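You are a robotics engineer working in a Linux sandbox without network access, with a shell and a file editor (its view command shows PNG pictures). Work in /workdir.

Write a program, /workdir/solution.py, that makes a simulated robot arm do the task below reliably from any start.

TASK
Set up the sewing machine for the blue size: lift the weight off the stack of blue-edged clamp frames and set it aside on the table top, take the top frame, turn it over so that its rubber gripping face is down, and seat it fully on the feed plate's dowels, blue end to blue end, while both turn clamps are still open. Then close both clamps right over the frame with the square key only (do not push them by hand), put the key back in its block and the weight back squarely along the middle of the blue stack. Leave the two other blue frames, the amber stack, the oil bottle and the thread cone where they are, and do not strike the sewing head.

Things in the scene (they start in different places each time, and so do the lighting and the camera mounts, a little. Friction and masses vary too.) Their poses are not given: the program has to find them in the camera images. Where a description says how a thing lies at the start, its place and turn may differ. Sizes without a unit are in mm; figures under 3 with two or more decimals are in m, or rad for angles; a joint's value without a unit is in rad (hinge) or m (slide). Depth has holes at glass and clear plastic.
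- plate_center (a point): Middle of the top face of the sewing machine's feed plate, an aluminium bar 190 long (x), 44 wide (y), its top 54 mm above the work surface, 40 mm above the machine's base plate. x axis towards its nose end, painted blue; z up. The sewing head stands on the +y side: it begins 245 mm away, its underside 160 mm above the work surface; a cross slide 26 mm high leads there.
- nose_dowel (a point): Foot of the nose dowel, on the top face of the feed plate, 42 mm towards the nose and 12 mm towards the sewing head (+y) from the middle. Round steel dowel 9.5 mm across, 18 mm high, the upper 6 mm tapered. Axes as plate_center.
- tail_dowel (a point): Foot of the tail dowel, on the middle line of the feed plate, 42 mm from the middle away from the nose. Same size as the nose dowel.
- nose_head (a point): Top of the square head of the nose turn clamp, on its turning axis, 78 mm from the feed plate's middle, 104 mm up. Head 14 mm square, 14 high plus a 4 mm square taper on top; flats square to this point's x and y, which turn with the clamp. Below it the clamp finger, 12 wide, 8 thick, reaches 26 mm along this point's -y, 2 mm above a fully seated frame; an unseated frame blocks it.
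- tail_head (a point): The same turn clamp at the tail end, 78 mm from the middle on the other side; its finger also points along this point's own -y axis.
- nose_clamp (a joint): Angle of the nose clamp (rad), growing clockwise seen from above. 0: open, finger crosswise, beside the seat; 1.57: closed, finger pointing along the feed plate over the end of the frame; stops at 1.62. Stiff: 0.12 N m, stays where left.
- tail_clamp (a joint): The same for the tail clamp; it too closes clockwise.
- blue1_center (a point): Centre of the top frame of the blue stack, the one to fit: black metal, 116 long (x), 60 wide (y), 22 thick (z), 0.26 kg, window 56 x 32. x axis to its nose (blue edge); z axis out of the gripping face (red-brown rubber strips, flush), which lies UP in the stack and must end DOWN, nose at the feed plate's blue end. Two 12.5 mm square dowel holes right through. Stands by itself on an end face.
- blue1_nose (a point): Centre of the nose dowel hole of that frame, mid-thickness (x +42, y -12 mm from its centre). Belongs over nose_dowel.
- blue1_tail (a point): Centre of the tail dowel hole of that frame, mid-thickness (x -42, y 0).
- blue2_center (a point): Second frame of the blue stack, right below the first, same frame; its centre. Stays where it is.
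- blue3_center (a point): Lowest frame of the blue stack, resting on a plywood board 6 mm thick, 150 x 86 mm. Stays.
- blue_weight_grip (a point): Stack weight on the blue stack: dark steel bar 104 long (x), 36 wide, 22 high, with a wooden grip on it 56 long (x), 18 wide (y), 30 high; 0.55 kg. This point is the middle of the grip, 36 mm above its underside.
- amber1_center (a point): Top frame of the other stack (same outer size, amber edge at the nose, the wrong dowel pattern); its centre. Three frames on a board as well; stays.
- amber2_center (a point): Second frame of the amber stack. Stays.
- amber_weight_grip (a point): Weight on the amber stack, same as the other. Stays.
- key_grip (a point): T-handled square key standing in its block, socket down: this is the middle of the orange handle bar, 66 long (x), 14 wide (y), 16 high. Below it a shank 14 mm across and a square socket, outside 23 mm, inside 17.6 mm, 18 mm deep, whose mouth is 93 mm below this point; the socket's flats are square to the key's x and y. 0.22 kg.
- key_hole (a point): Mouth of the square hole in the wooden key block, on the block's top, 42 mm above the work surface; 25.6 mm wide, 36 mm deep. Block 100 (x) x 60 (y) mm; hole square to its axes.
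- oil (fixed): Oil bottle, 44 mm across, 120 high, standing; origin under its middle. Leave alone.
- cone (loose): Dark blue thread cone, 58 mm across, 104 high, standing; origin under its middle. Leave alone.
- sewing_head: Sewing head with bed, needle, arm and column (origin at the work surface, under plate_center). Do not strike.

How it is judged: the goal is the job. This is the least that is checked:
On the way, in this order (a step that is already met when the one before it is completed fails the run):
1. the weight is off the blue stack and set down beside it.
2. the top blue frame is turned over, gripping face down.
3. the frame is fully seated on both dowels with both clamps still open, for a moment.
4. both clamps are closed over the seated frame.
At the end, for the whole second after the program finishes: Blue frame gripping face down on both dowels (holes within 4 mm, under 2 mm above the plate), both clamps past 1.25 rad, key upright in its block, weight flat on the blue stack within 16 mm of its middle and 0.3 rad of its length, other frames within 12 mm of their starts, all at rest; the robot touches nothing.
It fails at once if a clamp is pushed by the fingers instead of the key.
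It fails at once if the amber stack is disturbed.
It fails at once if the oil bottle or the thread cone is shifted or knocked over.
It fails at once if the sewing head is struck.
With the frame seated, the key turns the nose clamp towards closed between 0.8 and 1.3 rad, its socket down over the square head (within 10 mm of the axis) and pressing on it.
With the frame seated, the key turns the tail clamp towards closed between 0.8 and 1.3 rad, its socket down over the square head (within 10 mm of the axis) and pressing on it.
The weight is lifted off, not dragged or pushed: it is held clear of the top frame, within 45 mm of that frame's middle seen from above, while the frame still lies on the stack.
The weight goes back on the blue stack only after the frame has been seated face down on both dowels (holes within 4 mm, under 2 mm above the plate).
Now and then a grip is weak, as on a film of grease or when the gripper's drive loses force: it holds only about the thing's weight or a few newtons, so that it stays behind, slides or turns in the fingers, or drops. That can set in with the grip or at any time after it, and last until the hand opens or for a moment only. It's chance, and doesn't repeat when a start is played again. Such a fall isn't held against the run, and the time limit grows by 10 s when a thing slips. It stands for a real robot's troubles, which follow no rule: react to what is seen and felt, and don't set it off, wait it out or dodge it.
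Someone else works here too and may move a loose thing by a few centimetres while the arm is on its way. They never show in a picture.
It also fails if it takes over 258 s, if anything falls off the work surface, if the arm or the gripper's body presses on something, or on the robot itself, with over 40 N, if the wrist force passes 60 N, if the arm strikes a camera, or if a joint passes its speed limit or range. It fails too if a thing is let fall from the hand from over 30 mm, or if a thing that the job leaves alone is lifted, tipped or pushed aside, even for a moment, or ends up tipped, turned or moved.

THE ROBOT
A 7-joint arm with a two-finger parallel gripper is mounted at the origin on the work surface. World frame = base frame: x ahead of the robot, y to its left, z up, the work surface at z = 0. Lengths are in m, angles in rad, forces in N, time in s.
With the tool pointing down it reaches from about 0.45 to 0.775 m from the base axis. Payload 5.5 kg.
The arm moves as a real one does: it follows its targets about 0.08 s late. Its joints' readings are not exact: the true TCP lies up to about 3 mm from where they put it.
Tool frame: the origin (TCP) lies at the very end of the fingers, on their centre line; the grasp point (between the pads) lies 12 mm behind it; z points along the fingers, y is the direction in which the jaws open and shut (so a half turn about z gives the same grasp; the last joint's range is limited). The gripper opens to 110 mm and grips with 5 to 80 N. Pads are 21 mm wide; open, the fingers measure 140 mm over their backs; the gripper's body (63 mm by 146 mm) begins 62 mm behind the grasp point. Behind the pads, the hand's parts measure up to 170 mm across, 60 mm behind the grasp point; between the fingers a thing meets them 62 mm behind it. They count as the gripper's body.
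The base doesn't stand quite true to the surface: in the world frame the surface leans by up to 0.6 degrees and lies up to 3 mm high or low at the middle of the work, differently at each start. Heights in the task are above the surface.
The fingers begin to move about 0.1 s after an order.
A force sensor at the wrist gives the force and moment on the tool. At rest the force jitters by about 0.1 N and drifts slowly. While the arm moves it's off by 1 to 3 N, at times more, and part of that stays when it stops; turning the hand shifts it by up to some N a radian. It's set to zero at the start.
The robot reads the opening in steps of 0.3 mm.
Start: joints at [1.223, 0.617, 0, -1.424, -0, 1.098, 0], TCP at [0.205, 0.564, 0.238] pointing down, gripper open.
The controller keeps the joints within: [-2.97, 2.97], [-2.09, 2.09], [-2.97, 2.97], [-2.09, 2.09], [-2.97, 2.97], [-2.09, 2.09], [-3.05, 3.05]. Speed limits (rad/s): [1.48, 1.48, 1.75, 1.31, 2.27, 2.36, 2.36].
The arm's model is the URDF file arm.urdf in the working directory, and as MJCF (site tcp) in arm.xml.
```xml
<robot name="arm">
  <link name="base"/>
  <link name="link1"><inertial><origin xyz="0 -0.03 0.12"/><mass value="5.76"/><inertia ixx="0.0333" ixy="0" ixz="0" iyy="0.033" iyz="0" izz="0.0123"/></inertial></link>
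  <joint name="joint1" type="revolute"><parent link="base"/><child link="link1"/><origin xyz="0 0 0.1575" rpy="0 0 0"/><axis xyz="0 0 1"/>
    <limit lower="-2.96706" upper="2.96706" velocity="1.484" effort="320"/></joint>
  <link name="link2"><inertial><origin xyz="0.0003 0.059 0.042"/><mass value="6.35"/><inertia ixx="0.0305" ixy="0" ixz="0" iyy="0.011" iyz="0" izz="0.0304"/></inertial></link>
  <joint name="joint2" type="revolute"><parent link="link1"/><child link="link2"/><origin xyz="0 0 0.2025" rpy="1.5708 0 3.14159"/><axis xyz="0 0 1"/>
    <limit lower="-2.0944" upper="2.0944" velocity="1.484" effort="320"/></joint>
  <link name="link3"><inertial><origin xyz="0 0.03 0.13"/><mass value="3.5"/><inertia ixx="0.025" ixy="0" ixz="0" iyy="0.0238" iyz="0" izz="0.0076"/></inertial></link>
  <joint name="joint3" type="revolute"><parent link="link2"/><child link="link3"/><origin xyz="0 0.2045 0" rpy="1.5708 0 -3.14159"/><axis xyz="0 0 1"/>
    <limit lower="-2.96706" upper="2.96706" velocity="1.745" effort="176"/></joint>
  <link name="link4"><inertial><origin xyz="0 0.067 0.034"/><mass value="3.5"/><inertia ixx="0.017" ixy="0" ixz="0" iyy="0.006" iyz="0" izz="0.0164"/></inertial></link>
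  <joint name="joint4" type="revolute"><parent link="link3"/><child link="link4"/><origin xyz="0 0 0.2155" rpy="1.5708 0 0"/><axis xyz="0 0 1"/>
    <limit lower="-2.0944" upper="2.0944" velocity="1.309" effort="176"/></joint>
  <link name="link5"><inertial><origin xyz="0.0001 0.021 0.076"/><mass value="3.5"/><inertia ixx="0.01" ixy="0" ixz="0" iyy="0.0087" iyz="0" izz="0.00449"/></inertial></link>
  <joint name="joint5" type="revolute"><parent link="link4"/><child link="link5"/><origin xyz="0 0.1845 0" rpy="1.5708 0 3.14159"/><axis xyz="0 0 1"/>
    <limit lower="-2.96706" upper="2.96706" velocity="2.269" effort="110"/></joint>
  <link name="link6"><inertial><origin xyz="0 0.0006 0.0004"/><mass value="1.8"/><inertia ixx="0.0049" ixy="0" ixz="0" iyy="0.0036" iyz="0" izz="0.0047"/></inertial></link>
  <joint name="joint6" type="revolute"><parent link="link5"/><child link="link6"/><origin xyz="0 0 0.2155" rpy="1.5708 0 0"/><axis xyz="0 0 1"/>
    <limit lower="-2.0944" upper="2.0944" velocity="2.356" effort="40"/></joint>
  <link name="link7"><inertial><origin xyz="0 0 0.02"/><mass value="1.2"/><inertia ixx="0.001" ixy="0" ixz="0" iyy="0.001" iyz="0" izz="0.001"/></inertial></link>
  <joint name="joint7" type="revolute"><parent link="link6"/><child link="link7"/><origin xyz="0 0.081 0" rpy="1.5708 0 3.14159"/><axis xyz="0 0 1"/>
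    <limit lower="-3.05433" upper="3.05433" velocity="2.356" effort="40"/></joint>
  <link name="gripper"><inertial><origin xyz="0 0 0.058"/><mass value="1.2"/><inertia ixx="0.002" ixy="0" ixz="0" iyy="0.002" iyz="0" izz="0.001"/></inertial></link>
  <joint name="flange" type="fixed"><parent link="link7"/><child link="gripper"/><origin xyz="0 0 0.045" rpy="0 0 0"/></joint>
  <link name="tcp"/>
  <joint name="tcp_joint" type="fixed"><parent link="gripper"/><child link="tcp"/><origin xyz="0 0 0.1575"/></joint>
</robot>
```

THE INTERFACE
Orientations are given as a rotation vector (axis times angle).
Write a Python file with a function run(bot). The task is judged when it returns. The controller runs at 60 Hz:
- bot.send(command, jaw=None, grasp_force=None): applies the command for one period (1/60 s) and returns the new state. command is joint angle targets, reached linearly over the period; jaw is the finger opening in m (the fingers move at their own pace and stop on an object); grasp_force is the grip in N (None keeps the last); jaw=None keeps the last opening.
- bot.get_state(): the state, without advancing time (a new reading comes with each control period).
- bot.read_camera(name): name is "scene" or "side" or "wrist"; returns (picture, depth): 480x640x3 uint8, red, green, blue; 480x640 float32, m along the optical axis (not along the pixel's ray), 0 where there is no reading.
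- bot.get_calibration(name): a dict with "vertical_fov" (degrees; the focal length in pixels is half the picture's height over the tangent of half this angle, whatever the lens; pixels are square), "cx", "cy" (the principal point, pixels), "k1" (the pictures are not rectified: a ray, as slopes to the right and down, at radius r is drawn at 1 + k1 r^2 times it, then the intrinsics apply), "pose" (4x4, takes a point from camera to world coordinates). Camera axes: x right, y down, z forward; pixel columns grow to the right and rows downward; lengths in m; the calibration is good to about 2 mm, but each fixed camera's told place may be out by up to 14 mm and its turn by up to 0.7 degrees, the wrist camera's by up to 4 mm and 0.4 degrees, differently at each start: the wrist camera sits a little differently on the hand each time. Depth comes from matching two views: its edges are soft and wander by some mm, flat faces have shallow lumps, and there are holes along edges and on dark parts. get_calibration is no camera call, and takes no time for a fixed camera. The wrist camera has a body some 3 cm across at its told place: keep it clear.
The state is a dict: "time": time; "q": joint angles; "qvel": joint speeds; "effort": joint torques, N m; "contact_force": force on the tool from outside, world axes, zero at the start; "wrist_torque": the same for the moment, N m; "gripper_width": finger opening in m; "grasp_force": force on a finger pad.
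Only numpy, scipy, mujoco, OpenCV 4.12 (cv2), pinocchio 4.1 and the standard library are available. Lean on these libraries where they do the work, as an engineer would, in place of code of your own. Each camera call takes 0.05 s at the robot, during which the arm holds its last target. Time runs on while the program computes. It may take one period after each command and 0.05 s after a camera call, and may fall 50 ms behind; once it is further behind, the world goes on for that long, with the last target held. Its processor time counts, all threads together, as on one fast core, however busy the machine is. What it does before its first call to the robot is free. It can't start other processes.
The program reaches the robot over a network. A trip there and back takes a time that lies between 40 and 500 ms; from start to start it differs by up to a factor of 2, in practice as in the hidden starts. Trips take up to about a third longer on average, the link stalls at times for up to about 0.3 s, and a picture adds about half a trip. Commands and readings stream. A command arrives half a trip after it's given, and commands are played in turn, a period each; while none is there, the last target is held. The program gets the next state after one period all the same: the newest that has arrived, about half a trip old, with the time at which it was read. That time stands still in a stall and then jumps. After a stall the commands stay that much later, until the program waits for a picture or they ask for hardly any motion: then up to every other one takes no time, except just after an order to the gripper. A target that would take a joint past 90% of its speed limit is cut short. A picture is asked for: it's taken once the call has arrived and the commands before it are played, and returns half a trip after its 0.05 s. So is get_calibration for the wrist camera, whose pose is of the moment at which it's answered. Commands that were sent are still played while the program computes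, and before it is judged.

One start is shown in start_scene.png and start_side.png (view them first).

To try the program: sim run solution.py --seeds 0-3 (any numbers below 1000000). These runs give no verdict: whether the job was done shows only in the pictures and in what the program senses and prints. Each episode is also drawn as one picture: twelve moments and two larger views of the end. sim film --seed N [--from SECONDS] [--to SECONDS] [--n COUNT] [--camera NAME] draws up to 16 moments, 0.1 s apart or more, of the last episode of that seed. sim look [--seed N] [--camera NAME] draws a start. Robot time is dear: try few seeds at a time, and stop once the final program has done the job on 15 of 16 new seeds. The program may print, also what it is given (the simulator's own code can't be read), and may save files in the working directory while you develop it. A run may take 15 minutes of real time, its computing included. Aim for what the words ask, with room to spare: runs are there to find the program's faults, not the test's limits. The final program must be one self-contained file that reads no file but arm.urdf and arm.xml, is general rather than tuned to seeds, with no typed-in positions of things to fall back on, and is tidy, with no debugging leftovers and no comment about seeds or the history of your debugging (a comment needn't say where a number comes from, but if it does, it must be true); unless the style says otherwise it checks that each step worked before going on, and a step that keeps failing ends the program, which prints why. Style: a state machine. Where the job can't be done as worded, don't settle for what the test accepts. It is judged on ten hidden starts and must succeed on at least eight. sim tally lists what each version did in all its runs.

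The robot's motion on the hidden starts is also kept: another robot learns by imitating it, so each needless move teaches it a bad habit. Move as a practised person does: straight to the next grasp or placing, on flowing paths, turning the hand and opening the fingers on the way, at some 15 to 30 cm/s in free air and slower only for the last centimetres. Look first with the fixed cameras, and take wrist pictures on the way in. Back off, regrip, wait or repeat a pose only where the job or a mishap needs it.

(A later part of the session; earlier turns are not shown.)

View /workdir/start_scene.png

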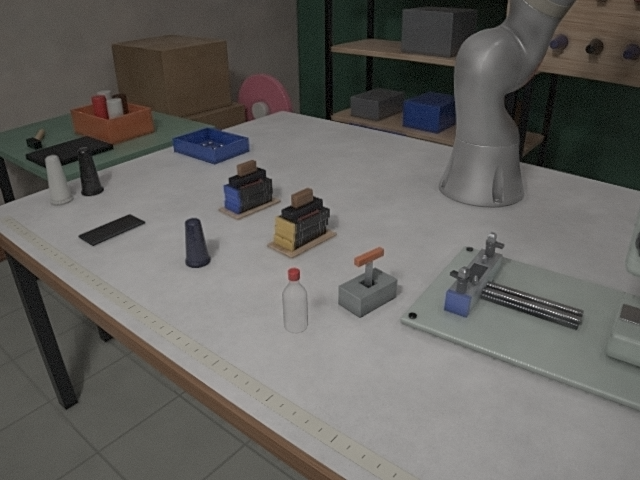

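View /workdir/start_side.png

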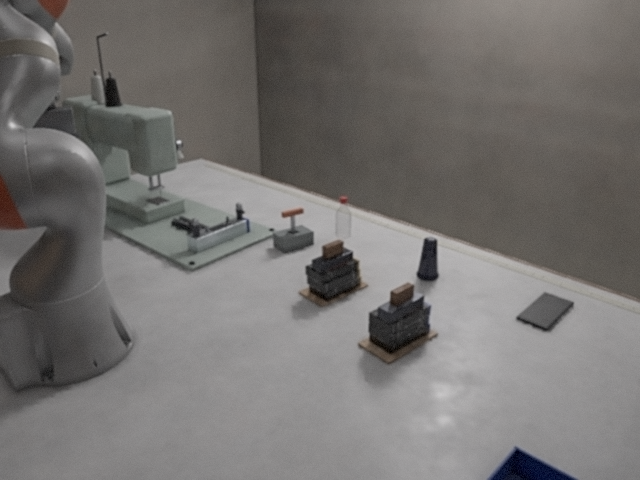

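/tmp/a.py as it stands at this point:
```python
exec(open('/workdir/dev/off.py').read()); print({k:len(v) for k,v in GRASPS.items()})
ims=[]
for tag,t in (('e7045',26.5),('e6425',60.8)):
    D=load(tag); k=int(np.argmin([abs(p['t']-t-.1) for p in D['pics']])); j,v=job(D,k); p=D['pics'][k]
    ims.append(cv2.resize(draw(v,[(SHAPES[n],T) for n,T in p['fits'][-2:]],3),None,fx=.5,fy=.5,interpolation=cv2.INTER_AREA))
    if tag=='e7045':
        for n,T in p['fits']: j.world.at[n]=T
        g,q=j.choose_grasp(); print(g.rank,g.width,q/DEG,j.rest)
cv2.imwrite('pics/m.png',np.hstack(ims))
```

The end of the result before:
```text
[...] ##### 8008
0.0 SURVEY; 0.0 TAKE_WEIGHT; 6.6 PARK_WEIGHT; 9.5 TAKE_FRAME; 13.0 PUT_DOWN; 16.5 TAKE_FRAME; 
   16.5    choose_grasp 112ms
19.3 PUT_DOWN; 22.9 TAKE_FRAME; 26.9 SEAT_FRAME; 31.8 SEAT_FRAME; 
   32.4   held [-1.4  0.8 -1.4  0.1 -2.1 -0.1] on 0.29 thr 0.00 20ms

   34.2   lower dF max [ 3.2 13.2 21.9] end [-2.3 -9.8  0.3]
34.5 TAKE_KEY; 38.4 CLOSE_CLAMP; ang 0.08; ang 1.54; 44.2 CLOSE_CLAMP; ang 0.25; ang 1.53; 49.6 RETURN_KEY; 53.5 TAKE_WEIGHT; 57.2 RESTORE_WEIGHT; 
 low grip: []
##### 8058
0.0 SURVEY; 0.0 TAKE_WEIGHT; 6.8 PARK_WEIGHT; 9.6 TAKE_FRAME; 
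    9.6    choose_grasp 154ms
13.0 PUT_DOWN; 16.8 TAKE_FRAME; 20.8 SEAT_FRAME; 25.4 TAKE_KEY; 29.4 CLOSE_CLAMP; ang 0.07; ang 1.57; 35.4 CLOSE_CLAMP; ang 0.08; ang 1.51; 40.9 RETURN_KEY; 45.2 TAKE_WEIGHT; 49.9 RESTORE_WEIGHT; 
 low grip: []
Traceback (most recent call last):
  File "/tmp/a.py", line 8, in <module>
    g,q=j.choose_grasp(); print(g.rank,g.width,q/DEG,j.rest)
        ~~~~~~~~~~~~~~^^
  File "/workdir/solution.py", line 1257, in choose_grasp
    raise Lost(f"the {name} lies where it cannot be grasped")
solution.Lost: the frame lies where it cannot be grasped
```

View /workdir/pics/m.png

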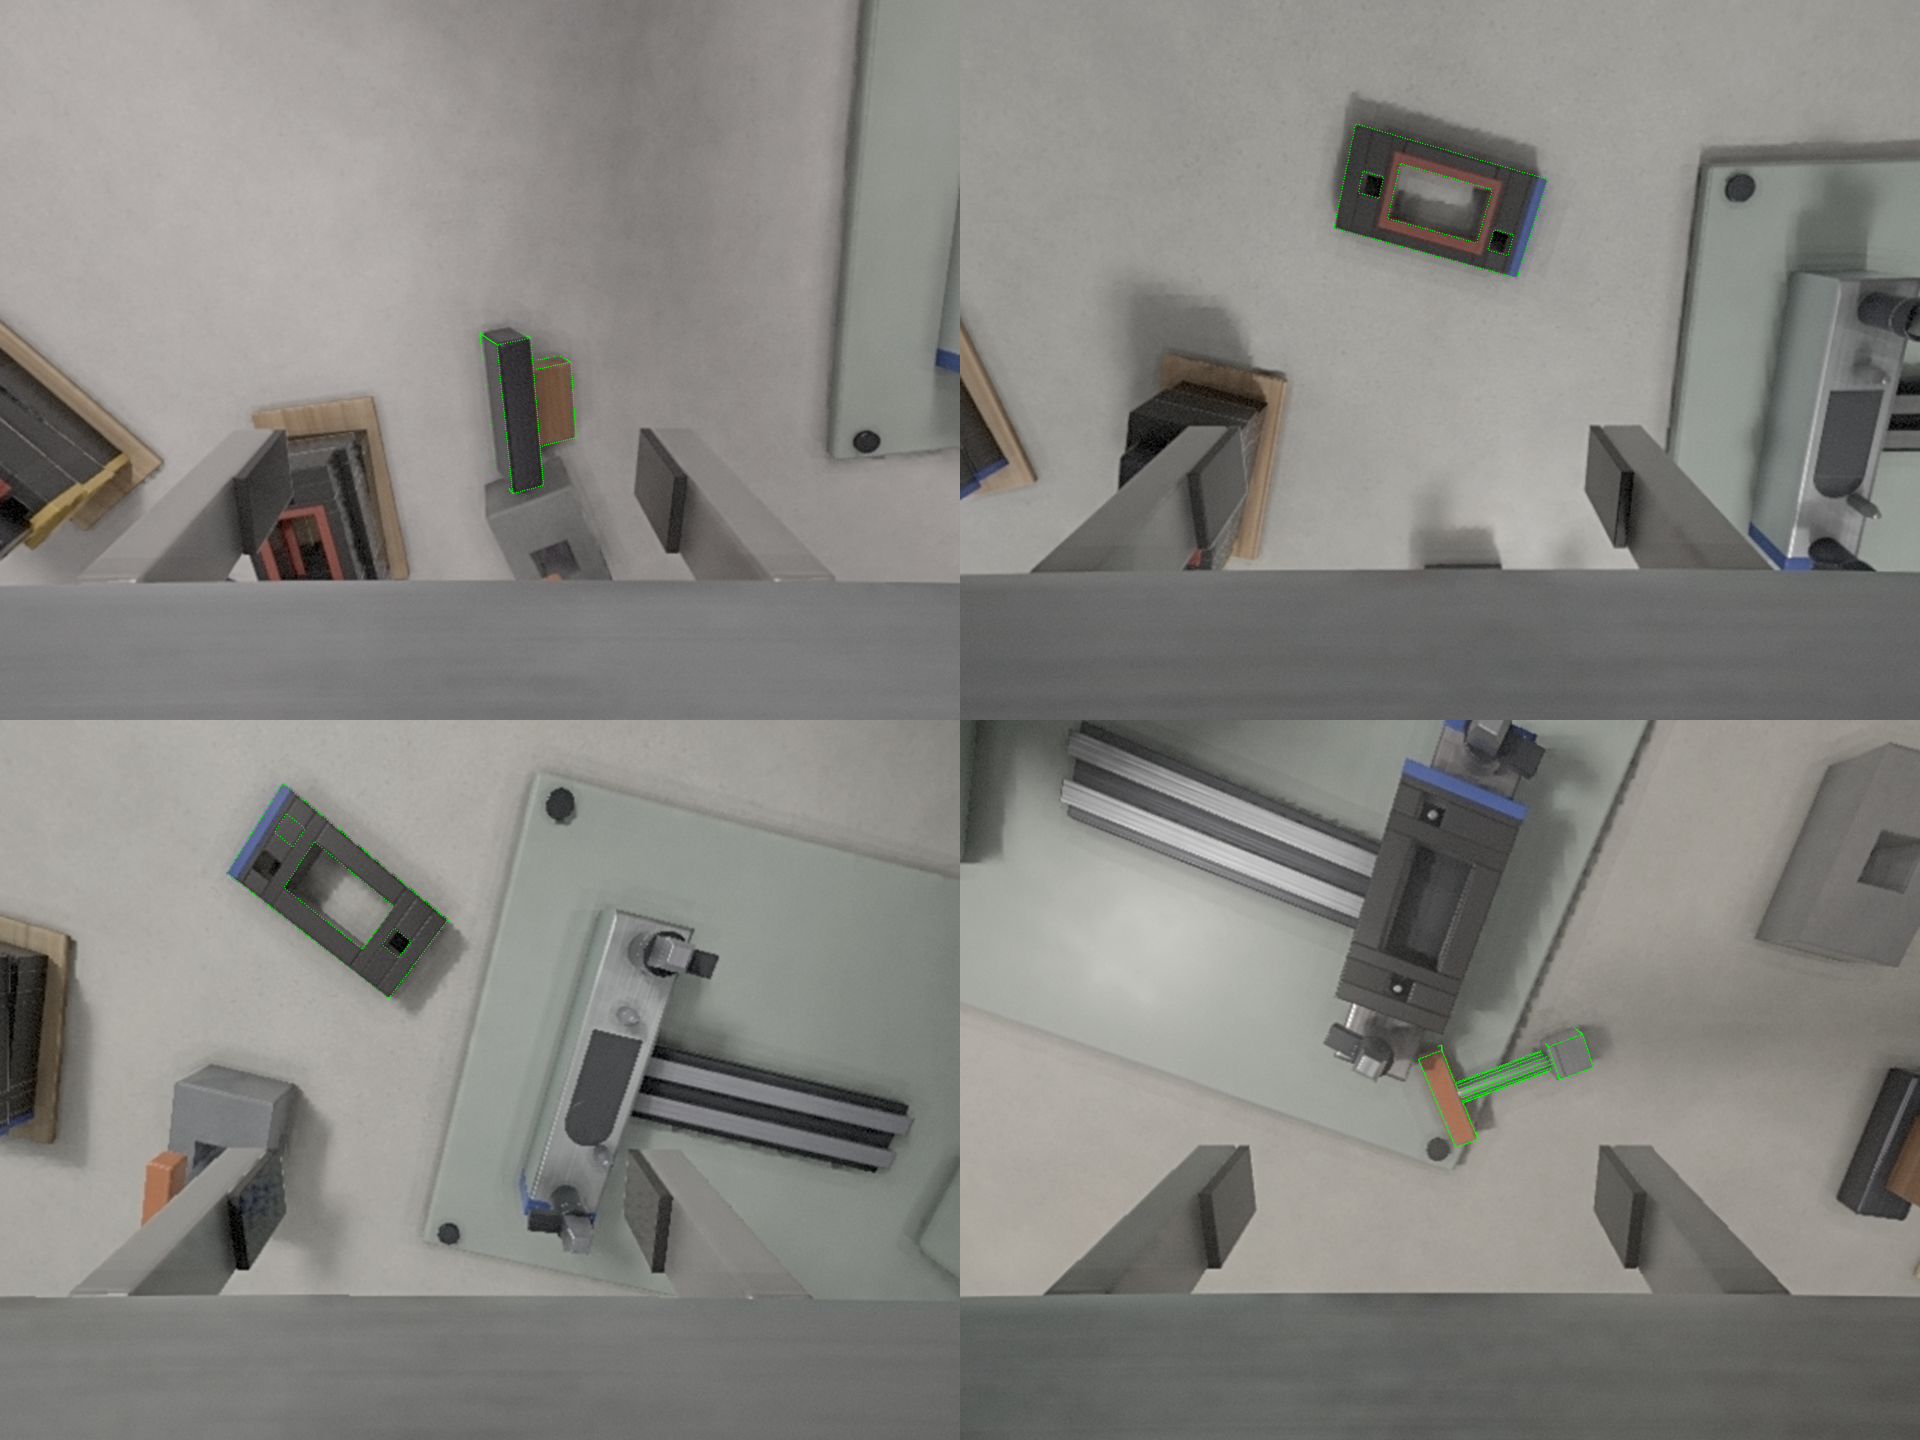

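```bash
cd /workdir; sed -n 8,32p data/r_8008.txt; cat > /tmp/a.py <<'E'
exec(open('/workdir/dev/off.py').read())
for tag in ('8008','0771'):
    D=load(tag); j,v=job(D,4); j.held=None; j.subject='frame'; print({k:six(T) for k,T in j.world.at.items() if k in('frame','weight','plate','amber','block')})
    for g,q in j.possible([g for g in GRASPS['frame'] if g.rank<20]): print(g.rank,q/DEG,j.plan_standing(g,q))
    print([g.rank for g in j.final_grasps()])
sheet(load('8008'),range(4,13))
E
python3 /tmp/a.py
```

View /workdir/pics/m.png

```text
   9.2   lower dF max [0.8 0.7 2.6] end [ 0.1 -0.2 -0.2]
   9.5 == TAKE_FRAME
  11.4   locate frame True [-0.9  0.3 -0.5 -0.1 -0.2  0.1] on 0.97 thr 0.00 51ms 
  13.0 == PUT_DOWN
  14.9   held [ 0.1  0.1 -0.2 -0.  -0.  -0. ] on 0.65 thr 0.00 28ms
  16.2   lower dF max [0.6 0.6 2.2] end [-0.1 -0.1 -0.3]
  16.5 == TAKE_FRAME
  16.5    choose_grasp 112ms
  17.6   locate frame True [-0.3 -0.1  0.6  0.   0.  -0.1] on 0.98 thr 0.00 44ms 
  19.3 == PUT_DOWN
  21.4   held [ 0.2  0.1 -0.5 -0.   0.3  0. ] on 0.61 thr 0.00 16ms
  22.6   lower dF max [0.5 0.6 2. ] end [ 0.1 -0.1 -0.3]
  22.9 == TAKE_FRAME
  25.3   locate frame True [-1.  -0.4 -1.7 -3.7 -0.2 -0.3] on 0.91 thr 0.00 54ms 
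  26.9 == SEAT_FRAME
  29.3   held [ 0.8 -0.   0.9  0.3 -1.2 -0.2] on 0.62 thr 0.00 20ms
  29.3   locate plate True [ 8.  10.  -3.6 -0.  -0.3  0.4] on 0.36 thr 0.03 40ms 
  31.8 == SEAT_FRAME
  32.4   held [-1.4  0.8 -1.4  0.1 -2.1 -0.1] on 0.29 thr 0.00 20ms
  32.4   locate plate True [-7.6 -0.8 -0.2 -0.  -0.1 -0.2] on 0.43 thr 0.00 40ms 
  34.2   lower dF max [ 3.2 13.2 21.9] end [-2.3 -9.8  0.3]
  34.5   locate frame True [ 1.1  0.1  0.9  0.3 -0.  -0.1] on 0.63 thr 0.00 28ms 
  34.5 == TAKE_KEY
  36.6   locate block True [ 0.   9.5 -3.9  0.1 -0.3 -0.1] on 0.80 thr 0.00 44ms 
  36.6   locate key True [-1.2  9.1 -4.3 -0.  -0.  -1.5] on 0.41 thr 0.00 49ms 
{'amber': array([ 525.7, -395.6,   -1.7,    0.2,   -0.6,   -6.6]), 'frame': array([ 605.4, -237.9,   59.4,   -0. ,   -0.3,  -13.2]), 'weight': array([ 633.9, -131.6,   -1.7,   -0.3,   -0.5,  -10. ]), 'block': array([627.1,  10.4,   1.4,   0. ,  -0.1, -16.7]), 'plate': array([469. , 189.2,  54.3,   0. ,   0. ,  -4.9])}
1 [ -7.6  78.5 -40.6 -40.1  33.9  94.1 160.4] (array([ 0.4, -0.1]), np.float64(1.239183768915974), array([[ 0.,  0., -1.,  0.],
       [ 0.,  1.,  0.,  0.],
       [ 1.,  0.,  0.,  0.],
       [ 0.,  0.,  0.,  1.]]))
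2 [ -7.5  74.7 -35.9 -45.6  30.6  86.6 160.4] None
3 [ -23.6   47.5    0.  -101.6   78.6    5.3  -87.6] None
4 [-23.3  47.3   0.  -99.1  26.6   9.7 -35.4] None
5 [-23.1  47.3   0.  -96.7  12.2  16.3 -21. ] None
7 [-20.2  73.9   0.  -40.1  -2.9  90.5  -6.4] (array([ 0.4, -0.1]), np.float64(1.239183768915974), array([[ 0.,  0., -1.,  0.],
       [ 0.,  1.,  0.,  0.],
       [ 1.,  0.,  0.,  0.],
       [ 0.,  0.,  0.,  1.]]))
8 [-20.3  70.7   0.  -45.6  -2.4  83.3  -6.4] (array([ 0.4, -0.1]), np.float64(1.239183768915974), array([[ 0.,  0., -1.,  0.],
       [ 0.,  1.,  0.,  0.],
       [ 1.,  0.,  0.,  0.],
       [ 0.,  0.,  0.,  1.]]))
9 [ -23.6   47.5    0.  -101.6   78.6    5.3   92.4] None
10 [-23.3  47.3   0.  -99.1  26.6   9.7 144.6] None
11 [-23.1  47.3   0.  -96.7  12.2  16.3 159. ] None
[0, 1, 2, 6, 7, 8]
{'amber': array([ 533.3, -368. ,    0.1,    1.8,   -0.5,  -12.2]), 'frame': array([ 606.4, -238.6,   61.5,   -0.1,   -0.5,    0.1]), 'weight': array([521.5, -91.4,  -0.9,  -0.4,  -0.5,  -2.8]), 'block': array([669.6, -52.9,   0.7,  -0. ,  -0. ,   3.4]), 'plate': array([525.8, 248.3,  53.7,   0. ,  -0.1,   4.2])}
1 [-15.1  72.9  -8.8 -42.5   0.4  88.1 160.4] (array([0.4, 0.1]), np.float64(1.710422666954443), array([[ 0.,  0., -1.,  0.],
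       [ 0.,  1.,  0.,  0.],
       [ 1.,  0.,  0.,  0.],
       [ 0.,  0.,  0.,  1.]]))
2 [-15.6  69.8  -7.5 -47.5   0.6  81.4 160.4] None
3 [-27.   48.    0.  -99.7  71.4  14.  -94.6] None
4 [-26.3  47.8   0.  -97.5  43.9  15.9 -66.9] None
5 [-25.6  47.8   0.  -95.3  25.9  20.2 -48.7] None
7 [-18.2  72.6   0.  -42.5  -7.5  88.3 -16.5] (array([0.4, 0.1]), np.float64(1.710422666954443), array([[ 0.,  0., -1.,  0.],
       [ 0.,  1.,  0.,  0.],
       [ 1.,  0.,  0.,  0.],
       [ 0.,  0.,  0.,  1.]]))
8 [-18.5  69.6   0.  -47.5  -6.2  81.5 -16.7] (array([0.4, 0.1]), np.float64(1.710422666954443), array([[ 0.,  0., -1.,  0.],
       [ 0.,  1.,  0.,  0.],
       [ 1.,  0.,  0.,  0.],
       [ 0.,  0.,  0.,  1.]]))
9 [-27.   48.    0.  -99.7  71.4  14.   85.4] None
10 [-26.3  47.8   0.  -97.5  43.9  15.9 113.1] None
11 [-25.6  47.8   0.  -95.3  25.9  20.2 131.3] None
[0, 1, 2, 6, 7, 8, 9, 10, 11, 3, 4, 5]
```

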